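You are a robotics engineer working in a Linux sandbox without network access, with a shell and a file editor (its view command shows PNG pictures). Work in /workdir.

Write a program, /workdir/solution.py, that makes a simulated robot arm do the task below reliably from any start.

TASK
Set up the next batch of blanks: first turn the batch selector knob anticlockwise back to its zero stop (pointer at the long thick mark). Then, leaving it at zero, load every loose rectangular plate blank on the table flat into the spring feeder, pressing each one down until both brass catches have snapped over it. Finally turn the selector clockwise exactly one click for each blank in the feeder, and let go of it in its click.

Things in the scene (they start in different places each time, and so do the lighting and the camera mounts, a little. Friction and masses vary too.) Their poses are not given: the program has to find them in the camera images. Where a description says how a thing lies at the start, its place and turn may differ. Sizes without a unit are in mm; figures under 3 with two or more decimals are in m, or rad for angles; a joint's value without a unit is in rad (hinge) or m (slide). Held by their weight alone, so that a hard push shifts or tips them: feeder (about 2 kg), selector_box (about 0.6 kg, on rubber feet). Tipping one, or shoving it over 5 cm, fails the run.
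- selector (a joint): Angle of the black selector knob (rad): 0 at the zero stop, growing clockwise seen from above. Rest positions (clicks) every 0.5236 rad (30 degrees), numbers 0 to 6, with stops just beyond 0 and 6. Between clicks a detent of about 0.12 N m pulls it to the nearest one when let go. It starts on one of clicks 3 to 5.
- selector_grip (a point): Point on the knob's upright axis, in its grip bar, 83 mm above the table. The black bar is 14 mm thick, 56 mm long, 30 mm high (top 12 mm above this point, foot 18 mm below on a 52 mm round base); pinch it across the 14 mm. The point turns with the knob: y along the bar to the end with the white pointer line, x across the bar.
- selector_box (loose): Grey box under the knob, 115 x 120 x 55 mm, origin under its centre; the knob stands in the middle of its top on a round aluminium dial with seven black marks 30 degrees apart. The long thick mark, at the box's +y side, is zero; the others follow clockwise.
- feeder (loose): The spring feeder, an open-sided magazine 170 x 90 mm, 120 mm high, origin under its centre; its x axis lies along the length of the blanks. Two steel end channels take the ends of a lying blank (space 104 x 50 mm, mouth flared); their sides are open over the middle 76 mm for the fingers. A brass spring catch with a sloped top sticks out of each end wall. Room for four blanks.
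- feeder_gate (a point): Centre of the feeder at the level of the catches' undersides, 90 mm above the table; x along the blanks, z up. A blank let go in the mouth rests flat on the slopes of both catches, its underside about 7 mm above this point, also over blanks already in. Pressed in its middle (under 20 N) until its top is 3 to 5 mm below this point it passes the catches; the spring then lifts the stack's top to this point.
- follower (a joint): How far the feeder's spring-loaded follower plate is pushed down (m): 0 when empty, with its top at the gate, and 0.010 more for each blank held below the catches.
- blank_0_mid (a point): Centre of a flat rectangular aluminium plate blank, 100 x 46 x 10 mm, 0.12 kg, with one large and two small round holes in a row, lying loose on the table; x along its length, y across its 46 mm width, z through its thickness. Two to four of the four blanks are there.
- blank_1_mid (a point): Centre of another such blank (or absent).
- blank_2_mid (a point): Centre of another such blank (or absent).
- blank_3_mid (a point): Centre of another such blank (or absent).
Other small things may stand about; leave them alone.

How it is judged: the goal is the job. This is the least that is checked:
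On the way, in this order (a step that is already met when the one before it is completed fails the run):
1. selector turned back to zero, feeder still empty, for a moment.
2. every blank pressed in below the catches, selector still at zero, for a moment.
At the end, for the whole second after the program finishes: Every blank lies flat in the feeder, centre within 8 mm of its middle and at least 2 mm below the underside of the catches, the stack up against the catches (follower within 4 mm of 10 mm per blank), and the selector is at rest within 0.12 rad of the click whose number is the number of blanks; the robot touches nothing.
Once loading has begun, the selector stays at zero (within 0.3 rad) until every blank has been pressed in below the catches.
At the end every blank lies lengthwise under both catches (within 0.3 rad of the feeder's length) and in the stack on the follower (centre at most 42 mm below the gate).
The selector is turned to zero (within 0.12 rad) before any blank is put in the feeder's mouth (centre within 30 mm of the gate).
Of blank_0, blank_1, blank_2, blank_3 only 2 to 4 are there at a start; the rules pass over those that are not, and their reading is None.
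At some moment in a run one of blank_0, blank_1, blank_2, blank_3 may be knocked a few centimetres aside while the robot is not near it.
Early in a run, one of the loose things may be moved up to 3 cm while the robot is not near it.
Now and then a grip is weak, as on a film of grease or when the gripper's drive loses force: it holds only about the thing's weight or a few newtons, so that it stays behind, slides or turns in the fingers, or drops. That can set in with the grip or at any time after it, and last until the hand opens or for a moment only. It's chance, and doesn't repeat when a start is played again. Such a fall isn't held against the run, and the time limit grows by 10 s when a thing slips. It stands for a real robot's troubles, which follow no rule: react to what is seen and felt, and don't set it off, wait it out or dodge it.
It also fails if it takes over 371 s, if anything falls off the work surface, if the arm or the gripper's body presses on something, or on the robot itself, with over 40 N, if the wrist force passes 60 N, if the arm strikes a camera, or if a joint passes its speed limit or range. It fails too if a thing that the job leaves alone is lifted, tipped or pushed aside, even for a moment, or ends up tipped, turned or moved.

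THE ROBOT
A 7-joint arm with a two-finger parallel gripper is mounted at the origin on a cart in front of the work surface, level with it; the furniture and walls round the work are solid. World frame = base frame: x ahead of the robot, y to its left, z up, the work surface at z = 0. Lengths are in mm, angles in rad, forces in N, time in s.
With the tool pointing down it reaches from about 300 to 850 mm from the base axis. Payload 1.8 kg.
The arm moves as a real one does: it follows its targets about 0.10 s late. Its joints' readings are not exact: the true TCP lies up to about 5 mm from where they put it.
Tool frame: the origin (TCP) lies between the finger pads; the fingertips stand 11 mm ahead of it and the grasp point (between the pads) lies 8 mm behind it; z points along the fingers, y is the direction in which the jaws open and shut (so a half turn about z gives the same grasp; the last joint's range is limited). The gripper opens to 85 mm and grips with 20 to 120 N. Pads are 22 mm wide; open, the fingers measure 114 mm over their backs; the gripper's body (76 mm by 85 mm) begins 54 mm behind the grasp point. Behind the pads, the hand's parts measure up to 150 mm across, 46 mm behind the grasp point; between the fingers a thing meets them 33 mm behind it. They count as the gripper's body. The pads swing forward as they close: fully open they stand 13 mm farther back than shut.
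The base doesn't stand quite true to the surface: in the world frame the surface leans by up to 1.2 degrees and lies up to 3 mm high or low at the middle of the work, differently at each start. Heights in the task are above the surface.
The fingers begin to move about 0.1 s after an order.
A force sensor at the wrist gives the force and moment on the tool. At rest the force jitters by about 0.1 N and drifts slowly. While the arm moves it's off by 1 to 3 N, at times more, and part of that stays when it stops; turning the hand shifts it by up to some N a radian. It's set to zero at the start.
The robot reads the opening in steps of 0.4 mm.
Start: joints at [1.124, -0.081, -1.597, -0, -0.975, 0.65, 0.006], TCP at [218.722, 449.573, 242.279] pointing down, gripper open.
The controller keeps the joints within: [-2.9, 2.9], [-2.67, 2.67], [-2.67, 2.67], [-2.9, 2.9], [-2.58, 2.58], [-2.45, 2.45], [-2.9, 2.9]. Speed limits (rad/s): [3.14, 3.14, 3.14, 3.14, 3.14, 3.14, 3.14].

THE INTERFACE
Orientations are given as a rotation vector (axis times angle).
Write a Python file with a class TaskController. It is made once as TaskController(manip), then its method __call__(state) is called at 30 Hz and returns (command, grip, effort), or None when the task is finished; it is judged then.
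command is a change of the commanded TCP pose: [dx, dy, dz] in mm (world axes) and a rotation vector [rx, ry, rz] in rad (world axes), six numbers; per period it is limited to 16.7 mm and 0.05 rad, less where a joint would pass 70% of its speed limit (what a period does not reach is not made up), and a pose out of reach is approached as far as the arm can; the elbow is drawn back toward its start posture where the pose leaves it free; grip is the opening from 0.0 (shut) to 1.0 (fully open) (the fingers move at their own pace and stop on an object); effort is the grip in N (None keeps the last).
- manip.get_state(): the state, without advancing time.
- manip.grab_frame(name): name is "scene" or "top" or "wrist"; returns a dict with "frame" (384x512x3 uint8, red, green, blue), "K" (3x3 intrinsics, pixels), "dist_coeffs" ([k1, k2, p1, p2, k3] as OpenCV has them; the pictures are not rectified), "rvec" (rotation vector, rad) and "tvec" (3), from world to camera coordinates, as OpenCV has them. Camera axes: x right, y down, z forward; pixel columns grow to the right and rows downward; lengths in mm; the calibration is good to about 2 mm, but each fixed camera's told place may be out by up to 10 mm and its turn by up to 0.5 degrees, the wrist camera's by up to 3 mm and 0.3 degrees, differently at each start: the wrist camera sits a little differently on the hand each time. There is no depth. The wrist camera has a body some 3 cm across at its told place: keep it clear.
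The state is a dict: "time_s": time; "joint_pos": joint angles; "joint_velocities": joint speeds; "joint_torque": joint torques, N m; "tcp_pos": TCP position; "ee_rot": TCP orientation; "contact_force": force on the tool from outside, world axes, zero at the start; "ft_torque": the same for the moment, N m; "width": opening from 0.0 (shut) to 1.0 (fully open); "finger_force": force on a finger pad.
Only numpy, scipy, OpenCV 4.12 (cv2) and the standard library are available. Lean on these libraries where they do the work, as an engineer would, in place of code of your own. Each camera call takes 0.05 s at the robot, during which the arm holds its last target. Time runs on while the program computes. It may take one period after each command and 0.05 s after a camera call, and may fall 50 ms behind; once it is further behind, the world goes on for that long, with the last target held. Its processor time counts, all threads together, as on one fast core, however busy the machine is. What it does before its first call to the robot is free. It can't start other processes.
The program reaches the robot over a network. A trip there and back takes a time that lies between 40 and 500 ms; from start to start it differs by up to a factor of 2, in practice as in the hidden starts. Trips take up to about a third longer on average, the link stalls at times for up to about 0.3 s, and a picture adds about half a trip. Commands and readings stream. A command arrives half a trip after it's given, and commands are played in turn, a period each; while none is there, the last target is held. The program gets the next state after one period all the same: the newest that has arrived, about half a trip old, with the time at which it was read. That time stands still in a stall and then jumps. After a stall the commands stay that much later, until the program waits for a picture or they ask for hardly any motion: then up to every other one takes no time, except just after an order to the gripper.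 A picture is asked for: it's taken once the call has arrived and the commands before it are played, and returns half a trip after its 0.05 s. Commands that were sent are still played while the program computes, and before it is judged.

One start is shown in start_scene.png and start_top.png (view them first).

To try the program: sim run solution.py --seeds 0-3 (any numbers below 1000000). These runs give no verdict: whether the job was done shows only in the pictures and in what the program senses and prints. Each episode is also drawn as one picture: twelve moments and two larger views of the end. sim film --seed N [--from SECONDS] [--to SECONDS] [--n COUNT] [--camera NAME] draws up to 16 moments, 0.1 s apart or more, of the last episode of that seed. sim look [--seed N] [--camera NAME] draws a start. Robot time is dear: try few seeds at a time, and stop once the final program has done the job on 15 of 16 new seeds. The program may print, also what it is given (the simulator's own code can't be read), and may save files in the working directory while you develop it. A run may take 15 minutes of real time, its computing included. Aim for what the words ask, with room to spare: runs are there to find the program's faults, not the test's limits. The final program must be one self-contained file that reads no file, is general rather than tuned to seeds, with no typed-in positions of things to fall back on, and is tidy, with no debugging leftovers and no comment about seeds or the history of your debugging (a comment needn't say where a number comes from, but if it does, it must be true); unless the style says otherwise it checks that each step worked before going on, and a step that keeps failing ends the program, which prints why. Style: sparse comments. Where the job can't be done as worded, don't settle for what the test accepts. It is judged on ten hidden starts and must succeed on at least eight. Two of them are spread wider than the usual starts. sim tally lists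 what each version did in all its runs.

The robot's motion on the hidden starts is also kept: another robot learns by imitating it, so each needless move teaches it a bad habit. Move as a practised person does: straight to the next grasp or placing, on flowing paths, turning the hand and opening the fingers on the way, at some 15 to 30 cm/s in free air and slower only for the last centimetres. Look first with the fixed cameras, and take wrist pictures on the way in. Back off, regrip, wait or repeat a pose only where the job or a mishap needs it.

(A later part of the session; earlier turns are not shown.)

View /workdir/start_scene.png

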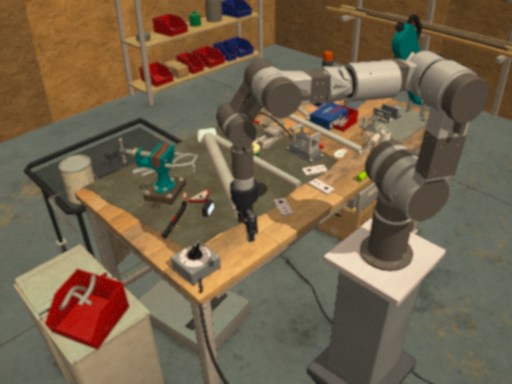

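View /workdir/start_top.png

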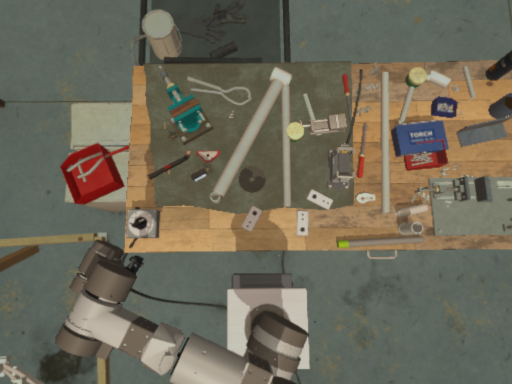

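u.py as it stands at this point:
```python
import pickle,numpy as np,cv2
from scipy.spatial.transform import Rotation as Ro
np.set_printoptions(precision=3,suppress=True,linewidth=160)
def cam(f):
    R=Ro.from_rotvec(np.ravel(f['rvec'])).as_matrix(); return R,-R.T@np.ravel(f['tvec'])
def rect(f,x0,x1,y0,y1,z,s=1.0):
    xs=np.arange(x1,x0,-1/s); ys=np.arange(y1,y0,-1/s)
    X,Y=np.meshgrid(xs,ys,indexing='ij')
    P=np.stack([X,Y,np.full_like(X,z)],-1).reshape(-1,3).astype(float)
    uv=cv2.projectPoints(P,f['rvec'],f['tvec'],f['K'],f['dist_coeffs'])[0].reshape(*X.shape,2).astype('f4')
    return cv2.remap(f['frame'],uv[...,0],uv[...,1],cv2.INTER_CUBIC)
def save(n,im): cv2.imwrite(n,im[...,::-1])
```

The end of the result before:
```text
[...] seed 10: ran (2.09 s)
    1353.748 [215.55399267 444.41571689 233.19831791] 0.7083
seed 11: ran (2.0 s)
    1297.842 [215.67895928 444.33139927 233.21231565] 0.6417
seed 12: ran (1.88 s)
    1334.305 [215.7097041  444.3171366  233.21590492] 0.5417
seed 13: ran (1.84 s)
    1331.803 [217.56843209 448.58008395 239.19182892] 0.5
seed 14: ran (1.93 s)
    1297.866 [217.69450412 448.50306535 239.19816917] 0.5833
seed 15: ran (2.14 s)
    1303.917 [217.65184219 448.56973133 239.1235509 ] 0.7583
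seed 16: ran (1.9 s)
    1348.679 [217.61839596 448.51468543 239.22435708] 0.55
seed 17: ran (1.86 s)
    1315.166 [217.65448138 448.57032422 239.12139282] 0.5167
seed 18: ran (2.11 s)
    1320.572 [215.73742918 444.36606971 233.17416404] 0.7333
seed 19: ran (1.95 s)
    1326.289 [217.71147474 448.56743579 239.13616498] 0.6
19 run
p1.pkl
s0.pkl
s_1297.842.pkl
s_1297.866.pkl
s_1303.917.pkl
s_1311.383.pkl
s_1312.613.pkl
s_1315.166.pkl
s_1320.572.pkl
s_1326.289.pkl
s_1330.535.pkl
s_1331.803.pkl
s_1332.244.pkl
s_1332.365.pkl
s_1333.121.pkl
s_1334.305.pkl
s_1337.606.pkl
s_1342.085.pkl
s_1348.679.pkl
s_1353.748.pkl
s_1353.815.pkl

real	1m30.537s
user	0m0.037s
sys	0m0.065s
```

```bash
cd /workdir/d; i=1; for k in 1330.535 1342.085 1332.244 1312.613 1333.121 1353.815 1311.383 1332.365 1337.606 1353.748 1297.842 1334.305 1331.803 1297.866 1303.917 1348.679 1315.166 1320.572 1326.289; do mv s_$k.pkl s$i.pkl; i=$((i+1)); done; cd ..; python3 -c "
from u import *
O=[pickle.load(open(f'd/s{i}.pkl','rb')) for i in range(20)]
im=[rect(o['top'],270,760,-520,560,10,.6) for o in O]+[0]
im[-1]=im[0]*0
save('m.png',np.vstack([np.hstack(im[i:i+3]) for i in range(0,21,3)]))
im=[o['wrist']['frame'] for o in O]
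save('m2.png',np.vstack([np.hstack(im[i:i+4]) for i in range(0,20,4)]))
for o in O:
  f=o['wrist'];st=o['st2'];Rt=Ro.from_rotvec(st['ee_rot']).as_matrix();R,C=cam(f)
  print(Rt.T@(C-st['tcp_pos']),Ro.from_matrix(Rt.T@R.T).as_rotvec(),f['K'][[0,0,1],[0,2,2]],f['dist_coeffs'][0],cam(o['top'])[1],o['top']['K'][0,0])
"
```

View /workdir/m.png

View /workdir/m2.png

```text
Traceback (most recent call last):
  File "<string>", line 10, in <module>
    f=o['wrist'];st=o['st2'];Rt=Ro.from_rotvec(st['ee_rot']).as_matrix();R,C=cam(f)
                    ~^^^^^^^
KeyError: 'st2'
```

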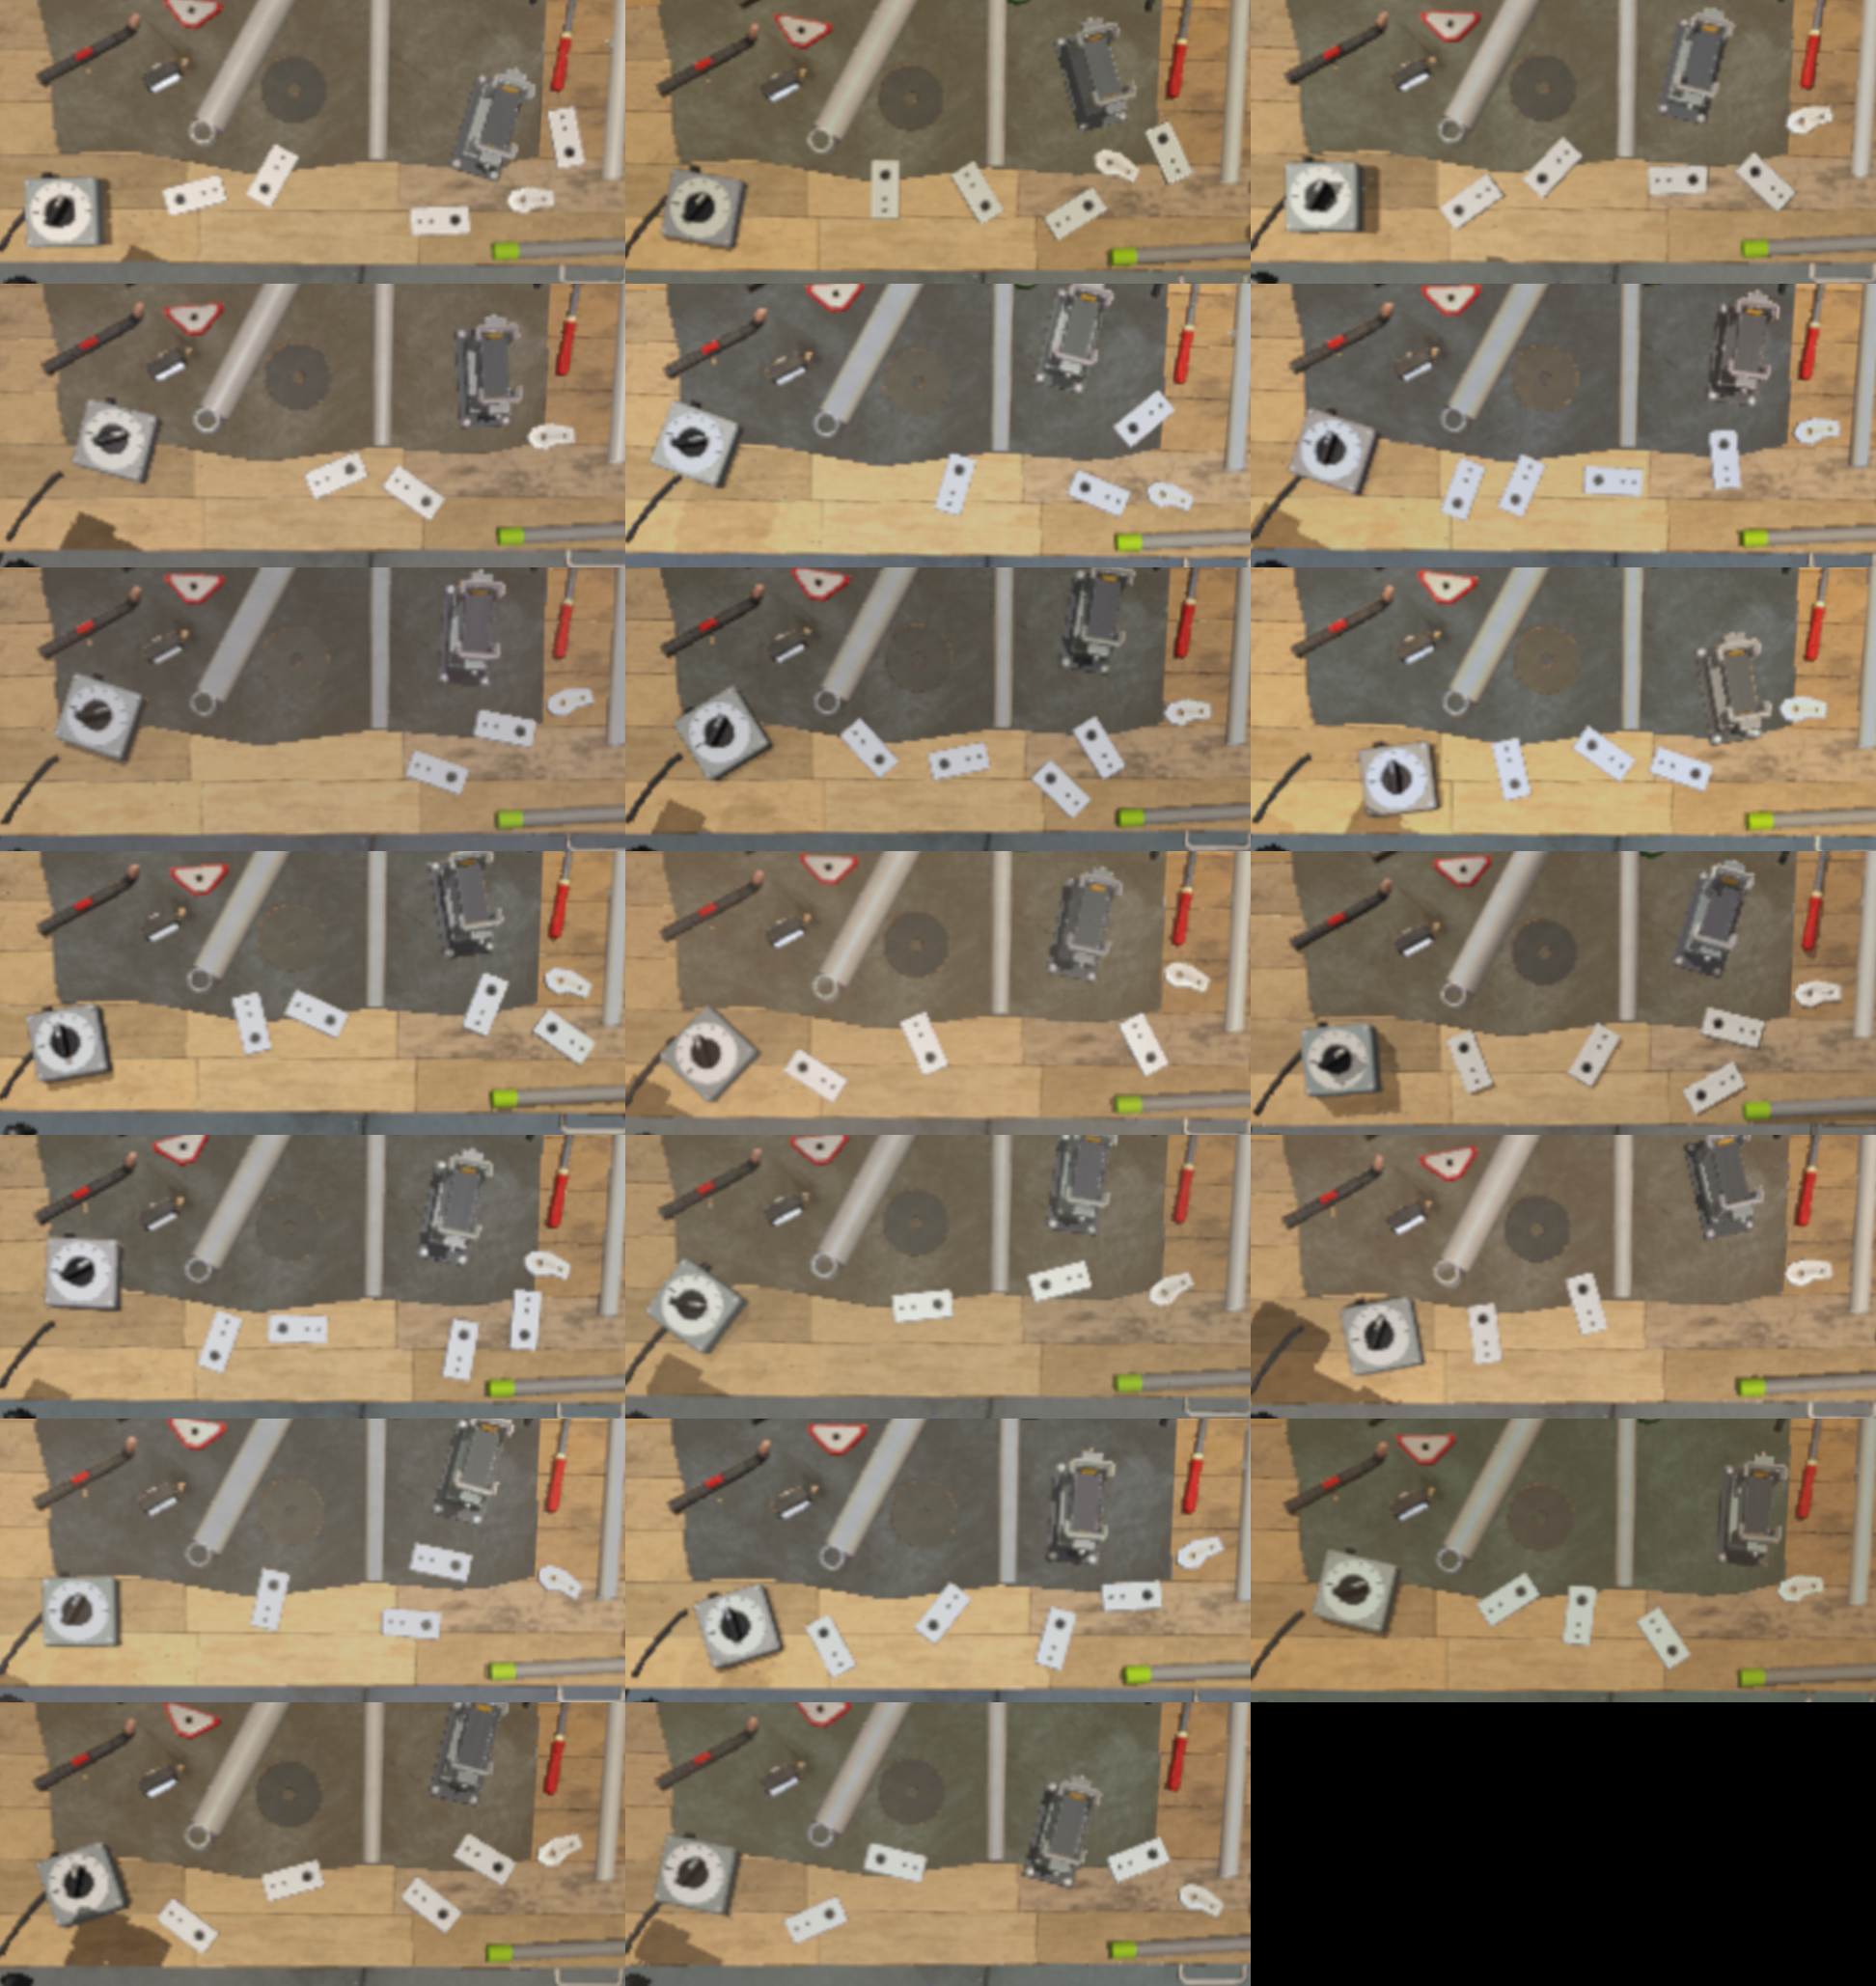

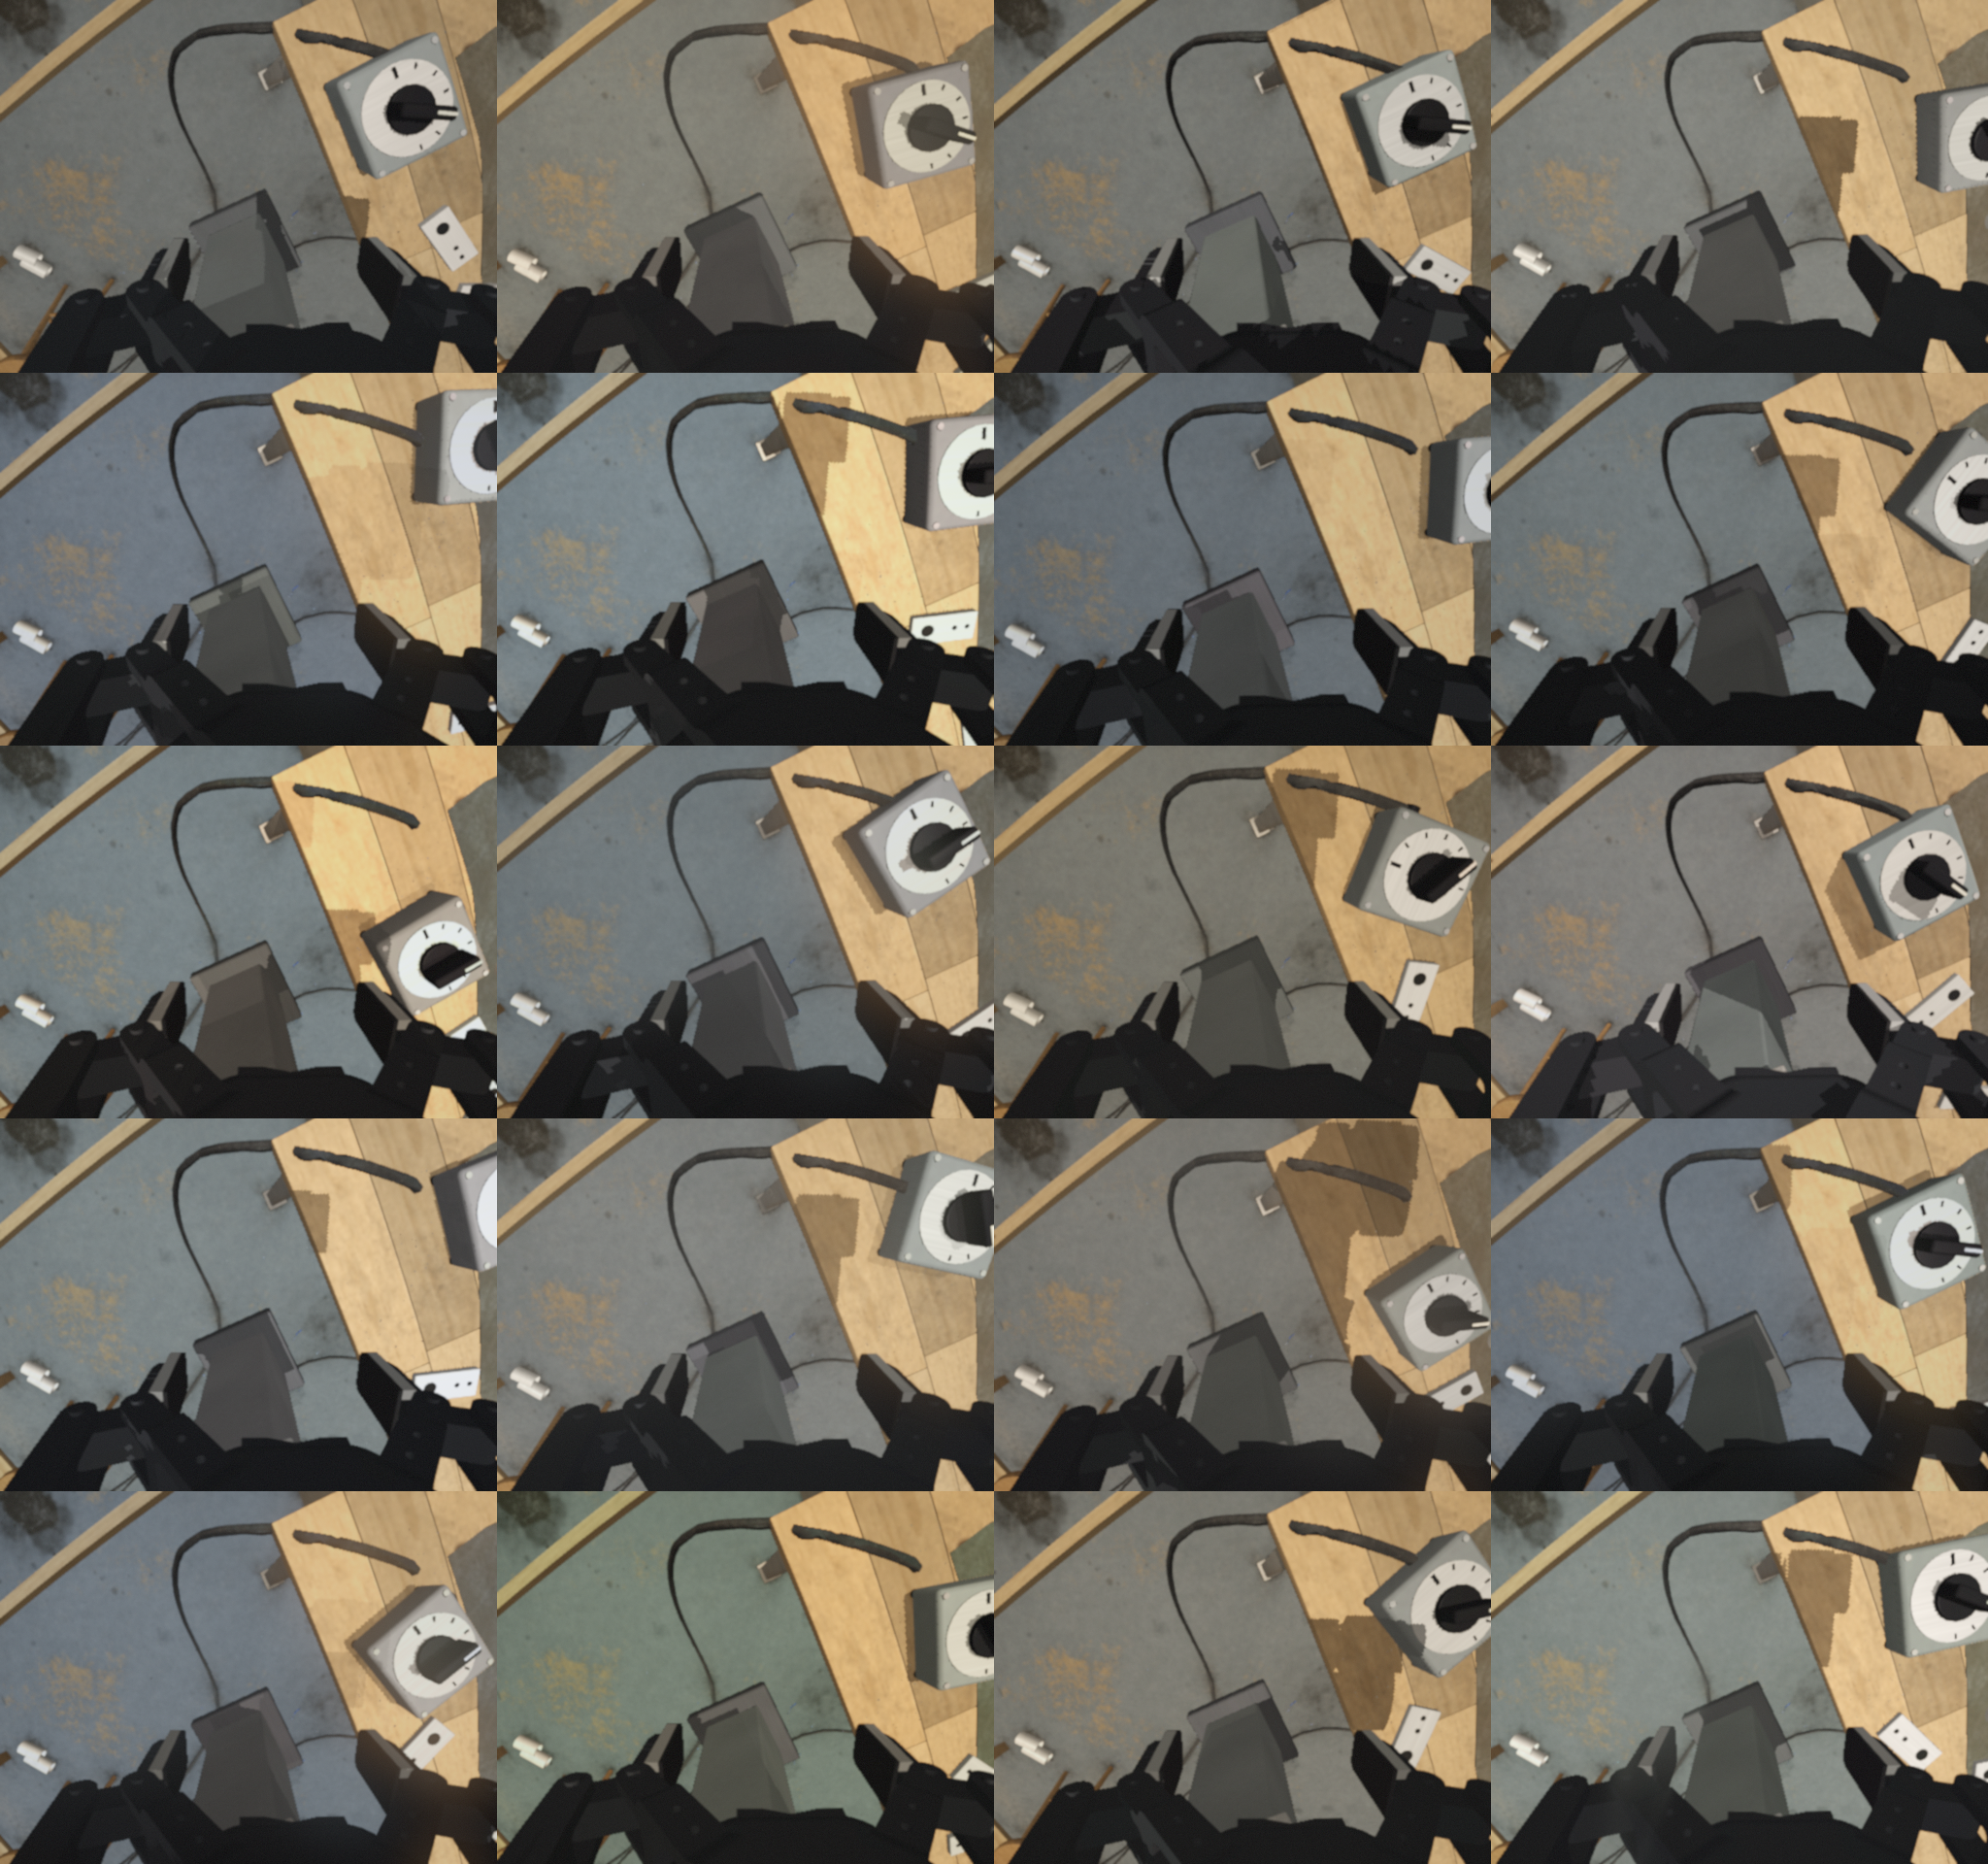

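```bash
cd /workdir; python3 -c "
from u import *
O=[pickle.load(open(f'd/s{i}.pkl','rb')) for i in range(20)]
T=[]
for o in O:
  f=o['wrist'];st=o.get('st2',o['st']);Rt=Ro.from_rotvec(st['ee_rot']).as_matrix();R,C=cam(f)
  print(Rt.T@(C-st['tcp_pos']),Ro.from_matrix(Rt.T@R.T).as_rotvec(),f['K'][[0,0,1],[0,2,2]],f['dist_coeffs'][0],cam(o['top'])[1],o['top']['K'][0,0])
  T.append(cv2.resize(np.hstack([f['frame'][230:310,150:220],f['frame'][230:310,350:420]]),None,fx=3.4,fy=3.4,interpolation=cv2.INTER_CUBIC))
save('m.png',np.vstack([np.hstack(T[i:i+4]) for i in range(0,20,4)]))
log,P=pickle.load(open('d/p1.pkl','rb'))
def loc(f,c,yaw,z,w,h,s):
    xs=np.arange(-w,w,1/s); ys=np.arange(h,-h,-1/s); X,Y=np.meshgrid(xs,ys)
    Q=np.stack([c[0]+X*np.cos(yaw)-Y*np.sin(yaw),c[1]+X*np.sin(yaw)+Y*np.cos(yaw),X*0+z],-1).reshape(-1,3)
    uv=cv2.projectPoints(Q,f['rvec'],f['tvec'],f['K'],f['dist_coeffs'])[0].reshape(*X.shape,2).astype('f4')
    return cv2.remap(f['frame'],uv[...,0],uv[...,1],cv2.INTER_CUBIC)
A=[loc(P[i],(545,-285),-.3,95,110,70,3) for i in (5,6,7,8,9,10,11)]+[loc(P[1],(392,440),0,56,110,70,3),loc(P[2],(392,440),0,56,110,70,3)]
save('m2.png',np.vstack([np.hstack(A[i:i+3]) for i in range(0,9,3)]))
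"
```

View /workdir/m.png

View /workdir/m2.png

```text
[  71.078  -14.232 -131.388] [-0.221 -0.222  1.56 ] [295.066 249.824 192.669] -0.06728245247250014 [ 322.907   51.05  1384.897] 333.73814688830043
[  71.272  -14.183 -131.945] [-0.22  -0.221  1.56 ] [295.066 249.824 192.669] -0.06728245247250014 [ 340.04    58.792 1377.266] 333.73814688830043
[  71.021  -14.197 -131.241] [-0.221 -0.222  1.56 ] [295.066 249.824 192.669] -0.06728245247250014 [ 302.085   28.324 1406.257] 333.73814688830043
[  71.018  -14.194 -131.247] [-0.221 -0.222  1.56 ] [295.066 249.824 192.669] -0.06728245247250014 [ 294.052   39.617 1395.358] 333.73814688830043
[  70.702  -14.186 -130.376] [-0.222 -0.224  1.56 ] [295.066 249.824 192.669] -0.06728245247250014 [ 336.377   59.75  1374.331] 333.73814688830043
[  71.255  -14.192 -131.895] [-0.22  -0.221  1.56 ] [295.066 249.824 192.669] -0.06728245247250014 [ 296.464   30.311 1399.533] 333.73814688830043
[  71.015  -14.206 -131.242] [-0.221 -0.222  1.56 ] [295.066 249.824 192.669] -0.06728245247250014 [ 322.011   31.752 1409.381] 333.73814688830043
[  71.016  -14.178 -131.24 ] [-0.221 -0.222  1.56 ] [295.066 249.824 192.669] -0.06728245247250014 [ 304.712   41.814 1371.742] 333.73814688830043
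[  71.021  -14.184 -131.234] [-0.221 -0.222  1.56 ] [295.066 249.824 192.669] -0.06728245247250014 [ 304.449   61.24  1397.411] 333.73814688830043
[  71.255  -14.186 -131.894] [-0.22  -0.221  1.56 ] [295.066 249.824 192.669] -0.06728245247250014 [ 314.917   61.822 1402.167] 333.73814688830043
[  70.855  -14.205 -130.812] [-0.222 -0.223  1.56 ] [295.066 249.824 192.669] -0.06728245247250014 [ 327.997   37.585 1409.681] 333.73814688830043
[  71.273  -14.197 -131.938] [-0.22  -0.221  1.56 ] [295.066 249.824 192.669] -0.06728245247250014 [ 284.005   61.808 1369.468] 333.73814688830043
[  70.71   -14.19  -130.389] [-0.222 -0.224  1.56 ] [295.066 249.824 192.669] -0.06728245247250014 [ 279.985   60.576 1402.576] 333.73814688830043
[  71.019  -14.178 -131.236] [-0.221 -0.222  1.56 ] [295.066 249.824 192.669] -0.06728245247250014 [ 335.739   34.17  1386.492] 333.73814688830043
[  71.018  -14.209 -131.245] [-0.221 -0.222  1.56 ] [295.066 249.824 192.669] -0.06728245247250014 [ 282.415   63.933 1372.254] 333.73814688830043
[  71.021  -14.201 -131.245] [-0.221 -0.222  1.56 ] [295.066 249.824 192.669] -0.06728245247250014 [ 296.721   17.251 1371.036] 333.73814688830043
[  71.019  -14.2   -131.242] [-0.221 -0.222  1.56 ] [295.066 249.824 192.669] -0.06728245247250014 [ 294.771   60.994 1408.819] 333.73814688830043
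[  71.022  -14.182 -131.238] [-0.221 -0.222  1.56 ] [295.066 249.824 192.669] -0.06728245247250014 [ 308.231   42.335 1371.051] 333.73814688830043
[  70.821  -14.202 -130.703] [-0.222 -0.223  1.56 ] [295.066 249.824 192.669] -0.06728245247250014 [ 268.361   37.466 1393.328] 333.73814688830043
[  71.018  -14.211 -131.237] [-0.221 -0.222  1.56 ] [295.066 249.824 192.669] -0.06728245247250014 [ 287.077   33.347 1397.822] 333.73814688830043
```

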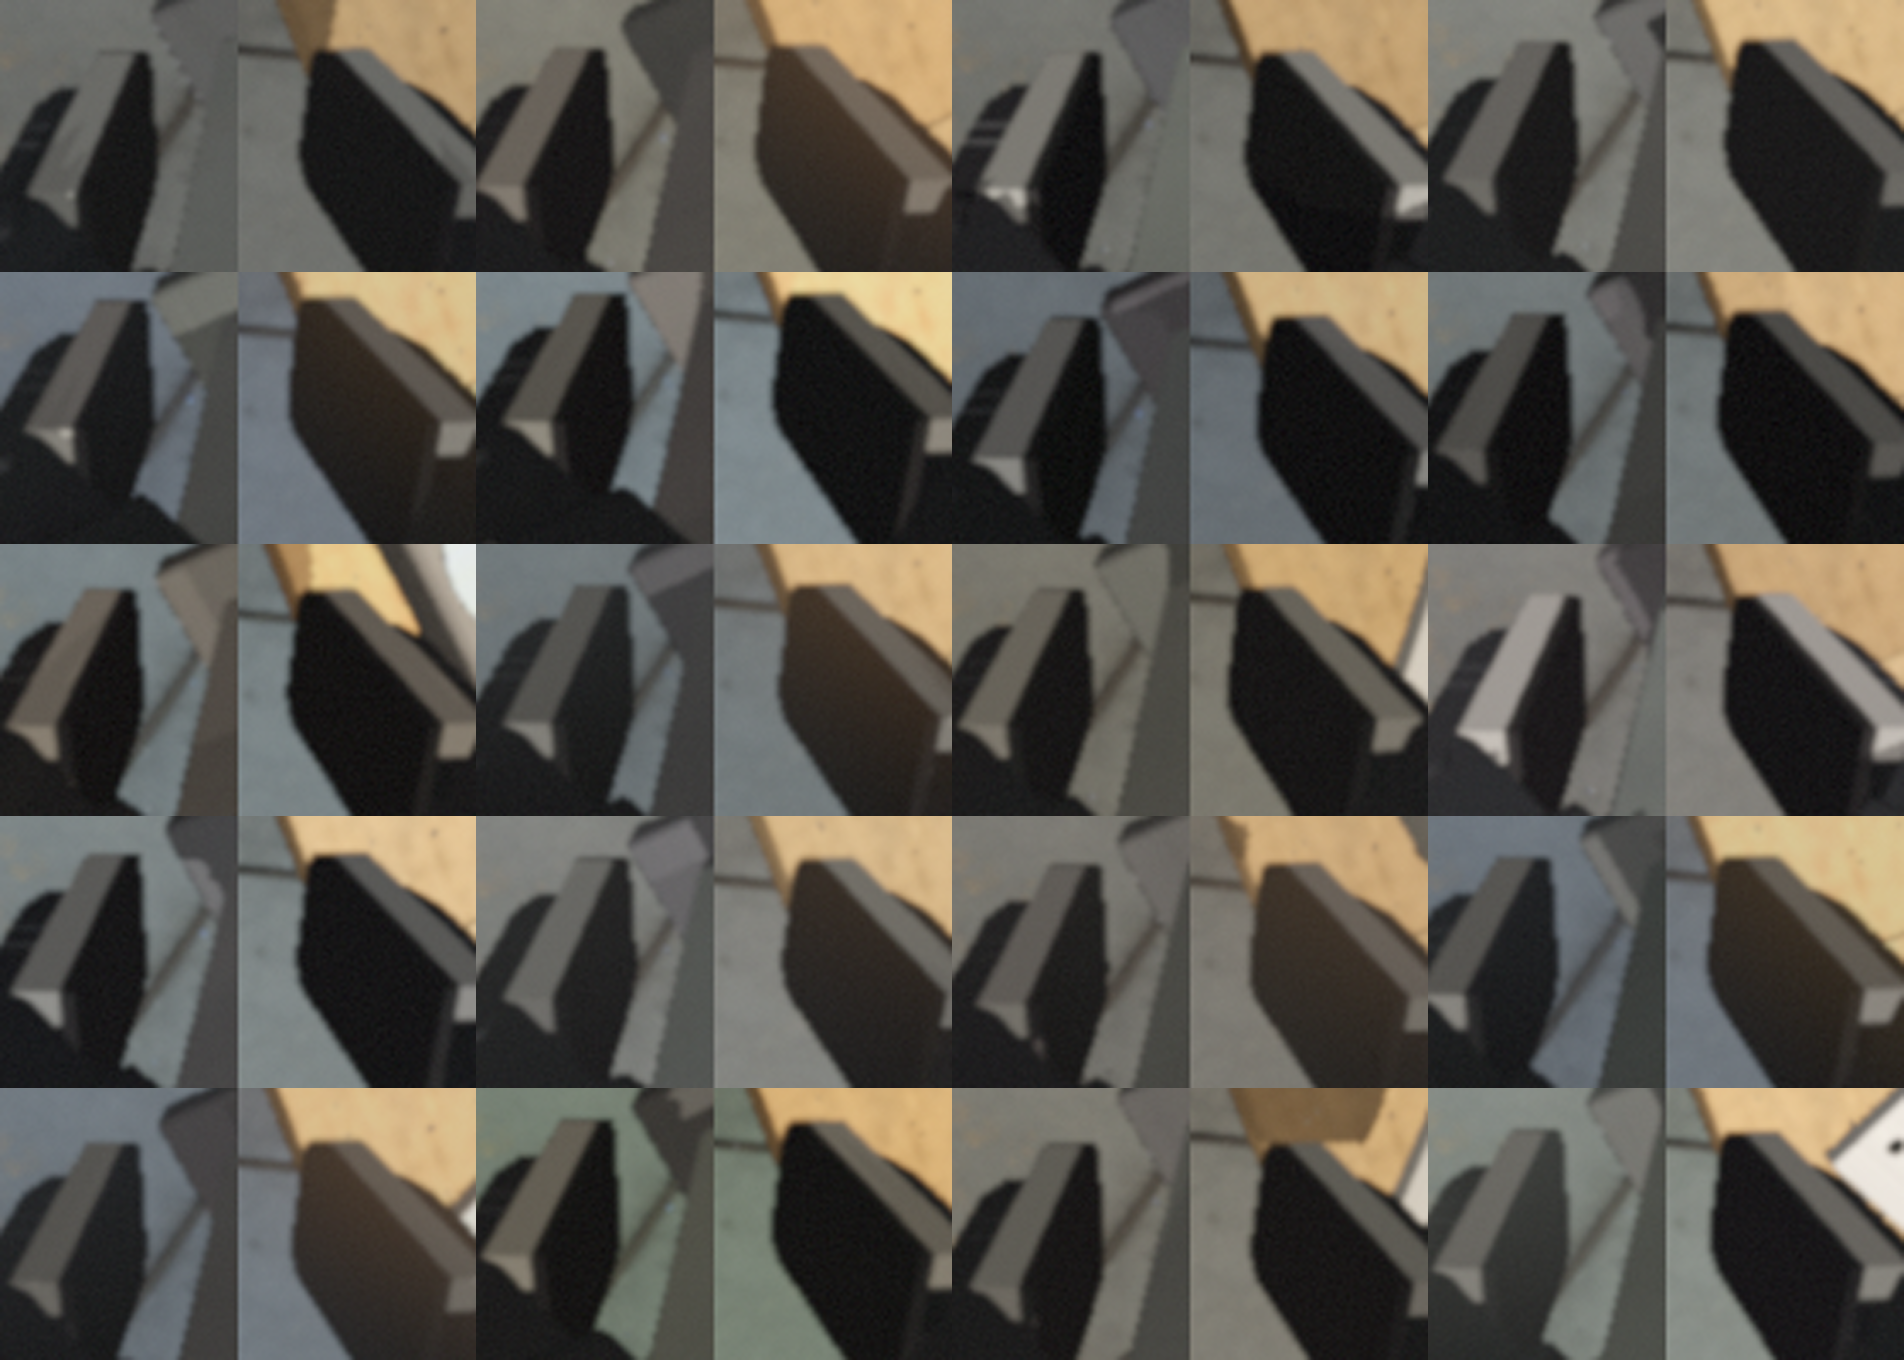

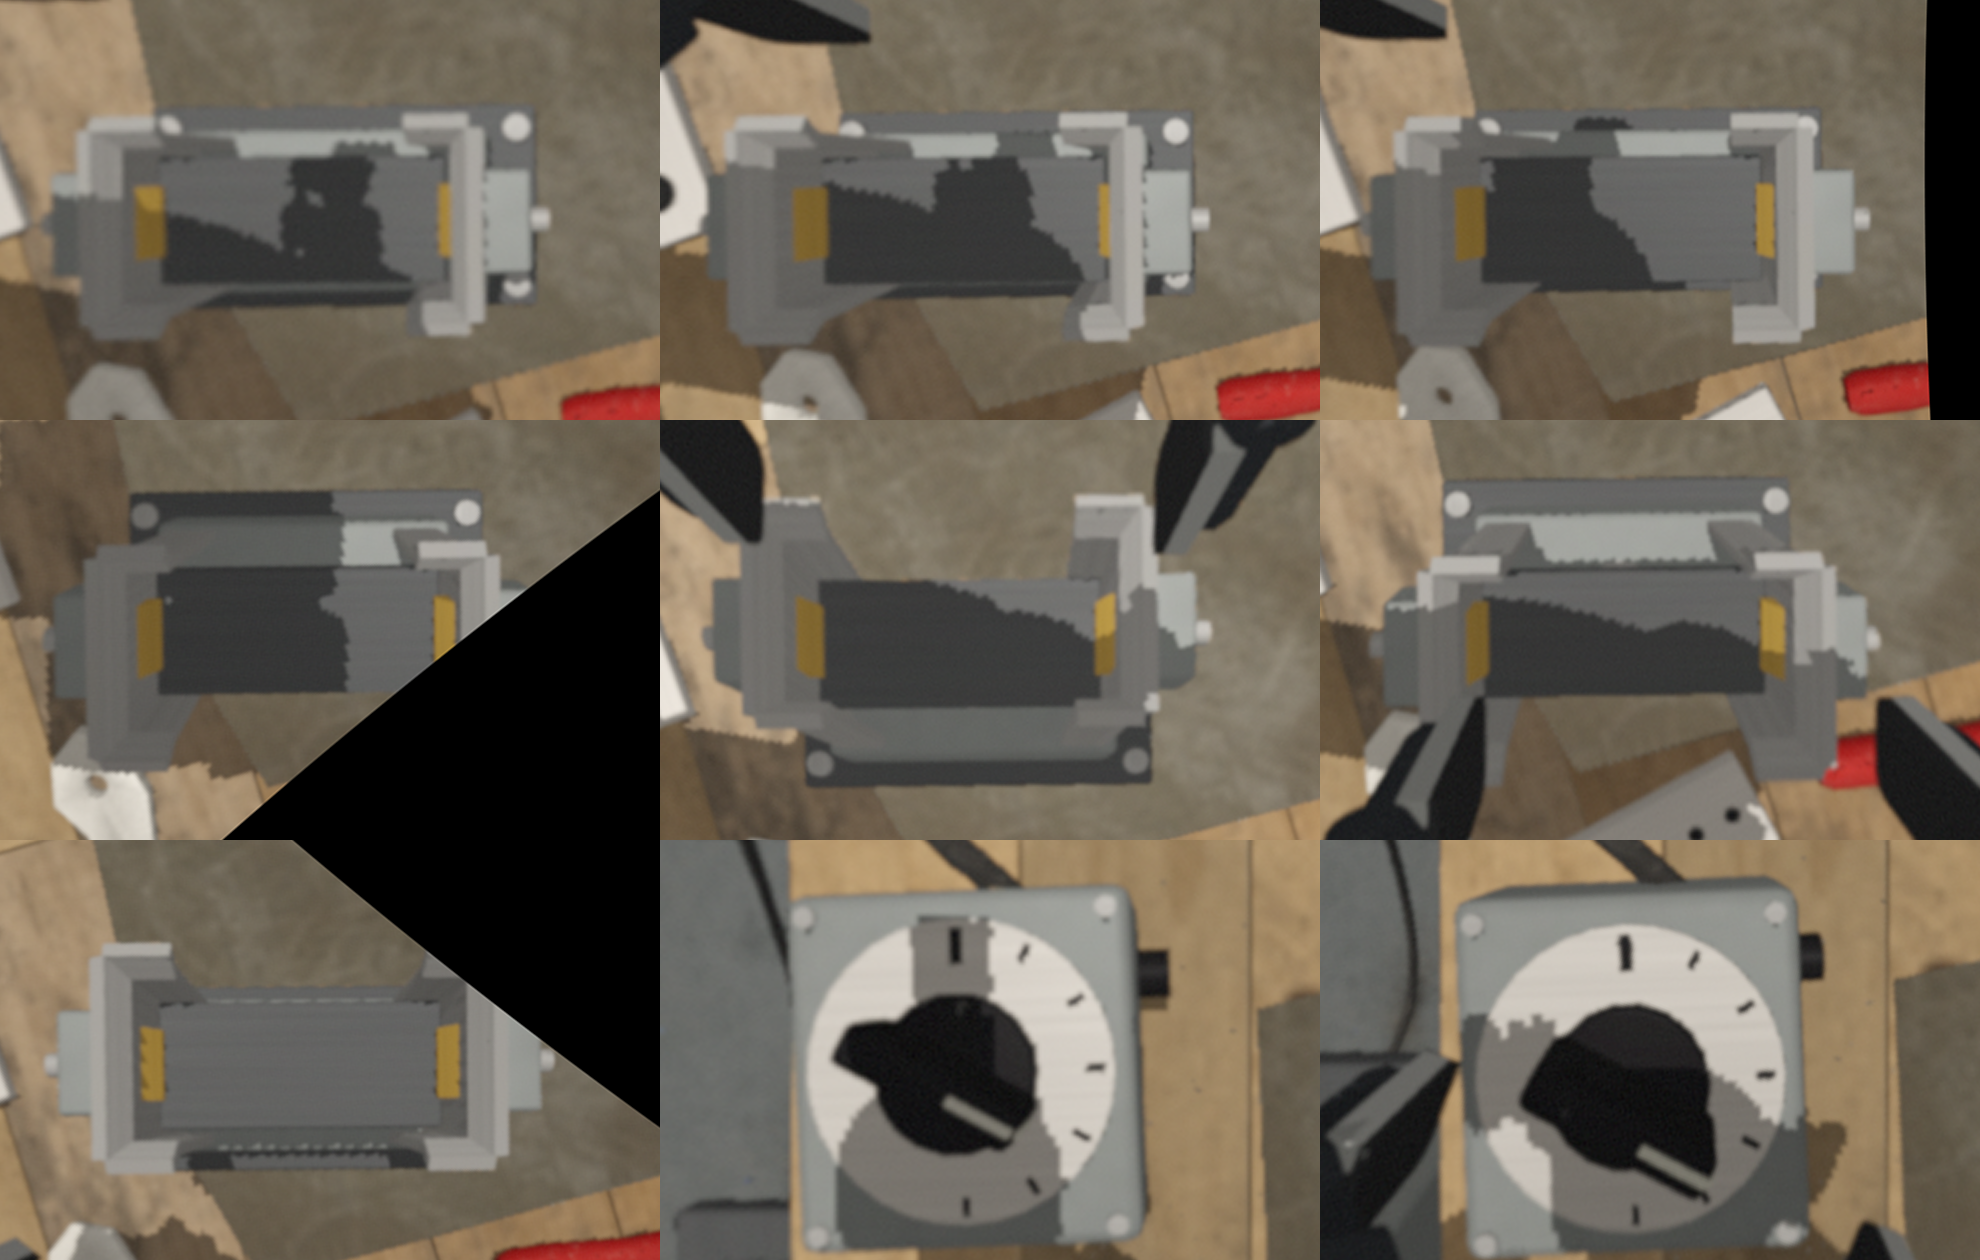

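```bash
cd /workdir; cat > t1.py <<'E'
from u import *
from scipy.ndimage import map_coordinates, gaussian_filter1d
from scipy.optimize import least_squares
O=[pickle.load(open(f'd/s{i}.pkl','rb')) for i in range(20)]
log,P=pickle.load(open('d/p1.pkl','rb'))
f=P[17];st=f['st'];Rt=Ro.from_rotvec(st['ee_rot']).as_matrix();R,C=cam(f)
MP=Rt.T@(C-st['tcp_pos']);MR=Rt.T@R.T;print(repr(MP),Ro.from_matrix(MR).as_rotvec().tolist())
K,D=f['K'],f['dist_coeffs']
def pr(X,d=np.zeros(3)): return cv2.projectPoints((X-MP-d)@MR,np.zeros(3),np.zeros(3),K,D)[0][:,0]
def edges(g=42.5,t=-2,wf=11,wb=11):
    E=[]
    for s in(-1,1):
        E+=[np.linspace([-8,s*g,t],[4,s*g,t],12),np.linspace([wf,s*g,t-8],[wf,s*g,t-28],12),np.linspace([-wb,s*g,t-4],[-wb,s*g,t-20],12)]
    return E
def meas(im,d,rng,E):
    g=cv2.cvtColor(im,cv2.COLOR_RGB2GRAY).astype(float);out=[]
    for e in E:
        uv=pr(e,d);t=uv[-1]-uv[0];n=np.array([t[1],-t[0]])/np.hypot(*t)
        if n@(uv.mean(0)-pr(np.array([[0,e[0,1],-18.]]),d)[0])<0:n=-n
        s=np.arange(-rng,rng+.01,.1);q=uv[:,None]+s[:,None]*n
        p=gaussian_filter1d(map_coordinates(g,[q[...,1],q[...,0]],order=1).mean(0),7,order=1)
        out.append((n,n@uv.mean(0)+s[p.argmax()]))
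    return out
M=[meas(o['wrist']['frame'],np.zeros(3),8,edges()) for o in O]
res=lambda m,d,E:np.array([n@pr(e,d).mean(0)-v for (n,v),e in zip(m,E)])
print(np.array([res(m,np.zeros(3),edges()) for m in M]))
def tot(x): return np.concatenate([res(m,x[4+3*i:7+3*i],edges(*x[:4])) for i,m in enumerate(M)]+[.3*x[4:]])
r=least_squares(tot,np.r_[42.5,-2,11,11,np.zeros(60)],loss='soft_l1')
print(r.x[:4]);d=r.x[4:].reshape(-1,3);print(np.c_[d,r.fun[:120].reshape(-1,6)],d.mean(0),d.std(0))
im=cv2.resize(O[0]['wrist']['frame'],None,fx=4,fy=4,interpolation=cv2.INTER_CUBIC)
for e in edges():
    for u in pr(e): cv2.circle(im,tuple(np.int32(u*4+1.5)),1,(255,0,0),-1)
save('m.png',im[900:1400,500:1800])
E
python3 t1.py
```

View /workdir/m.png

```text
array([  71.017,  -14.194, -131.247]) [-0.22093945208889187, -0.22217725847286598, 1.5600776630805466]
[[-2.3  1.8 -3.7  4.9 -3.7  2.8]
 [ 3.6 -5.   2.6 -1.3  0.3 -2.1]
 [-1.5  1.  -2.6  3.  -1.3  0.8]
 [-0.3 -2.  -0.7  3.6 -5.1  3.3]
 [-1.6 -2.7 -0.1  0.7 -6.   3.8]
 [-2.6 -2.8 -0.3  3.1 -7.2  6.5]
 [-1.4  0.  -2.5  6.1 -6.2  4.6]
 [ 1.5 -3.9  1.   1.6 -3.4  1.6]
 [ 1.8 -3.6  1.4  1.2 -1.4  0. ]
 [-2.7  0.3 -3.   5.3 -6.6  4.8]
 [ 2.6 -4.1  2.1 -2.5  1.3 -2.5]
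 [-2.7  2.1 -3.6  3.5 -1.8  1.4]
 [ 0.7 -3.5  0.6  3.7 -5.9  3.7]
 [-3.3  1.1 -3.6  6.5 -6.6  5.3]
 [-1.8  0.8 -2.9  4.1 -3.9  2.4]
 [ 5.5 -7.1  5.2 -1.4 -1.1 -1.6]
 [ 1.1 -1.8 -0.6  2.7 -1.4 -0.2]
 [ 1.3 -5.2  1.9  3.4 -6.4  3.9]
 [-0.6  0.6 -2.4  5.2 -2.4  1.5]
 [ 2.3 -4.8  2.1 -0.4 -0.5 -1.1]]
[41.218 -7.991 14.653  7.698]
[[ 0.986 -1.031 -0.009 -0.198 -0.608 -0.451  0.103  0.442  0.29 ]
 [ 0.512  1.79  -0.4   -0.012 -0.473 -0.549 -0.039  0.108  0.027]
 [ 1.616 -0.393 -0.71  -0.418 -0.619 -0.268  0.133  0.577  0.29 ]
 [-0.642 -0.184  0.406 -0.16  -0.715 -0.472  0.122  0.346  0.249]
 [-1.241 -0.118 -2.472 -0.3   -0.659 -0.456 -0.06   0.232  0.167]
 [-2.011 -0.632 -1.247 -0.773 -1.078 -0.127  0.208  1.364  0.886]
 [-0.467 -0.949  1.368 -0.087 -0.666 -0.477  0.173  0.391  0.319]
 [-0.568  0.678  0.207 -0.081 -0.719 -0.578  0.06   0.326  0.263]
 [ 0.217  0.956  0.232 -0.371 -0.637 -0.189  0.206  0.45   0.197]
 [-0.459 -1.175  0.03  -0.31  -0.886 -0.503  0.157  0.322  0.148]
 [ 1.087  1.71  -1.892 -0.132 -0.423 -0.422 -0.105  0.276  0.185]
 [ 1.763 -0.828 -1.129 -0.53  -0.651 -0.244  0.138  0.606  0.276]
 [-1.382  0.12   1.126 -0.139 -0.691 -0.39   0.176  0.321  0.237]
 [-0.281 -1.478  0.516 -0.488 -0.98  -0.307  0.293  0.591  0.298]
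 [ 0.689 -0.74  -0.223 -0.212 -0.622 -0.498  0.084  0.217  0.052]
 [-0.721  2.322  0.718  0.214  0.044 -0.056 -0.043 -0.126 -0.051]
 [ 0.923  0.434  0.751 -0.217 -0.791 -0.542  0.181  0.185 -0.064]
 [-2.028  0.441  1.377 -0.34  -0.927 -0.28   0.297  0.383  0.187]
 [ 1.119 -0.461  1.366 -0.317 -0.663 -0.256  0.295  0.5    0.211]
 [ 0.313  1.405 -0.496 -0.463 -0.938 -0.37   0.164  0.354  0.054]] [-0.029  0.093 -0.024] [1.1   1.065 1.048]
```

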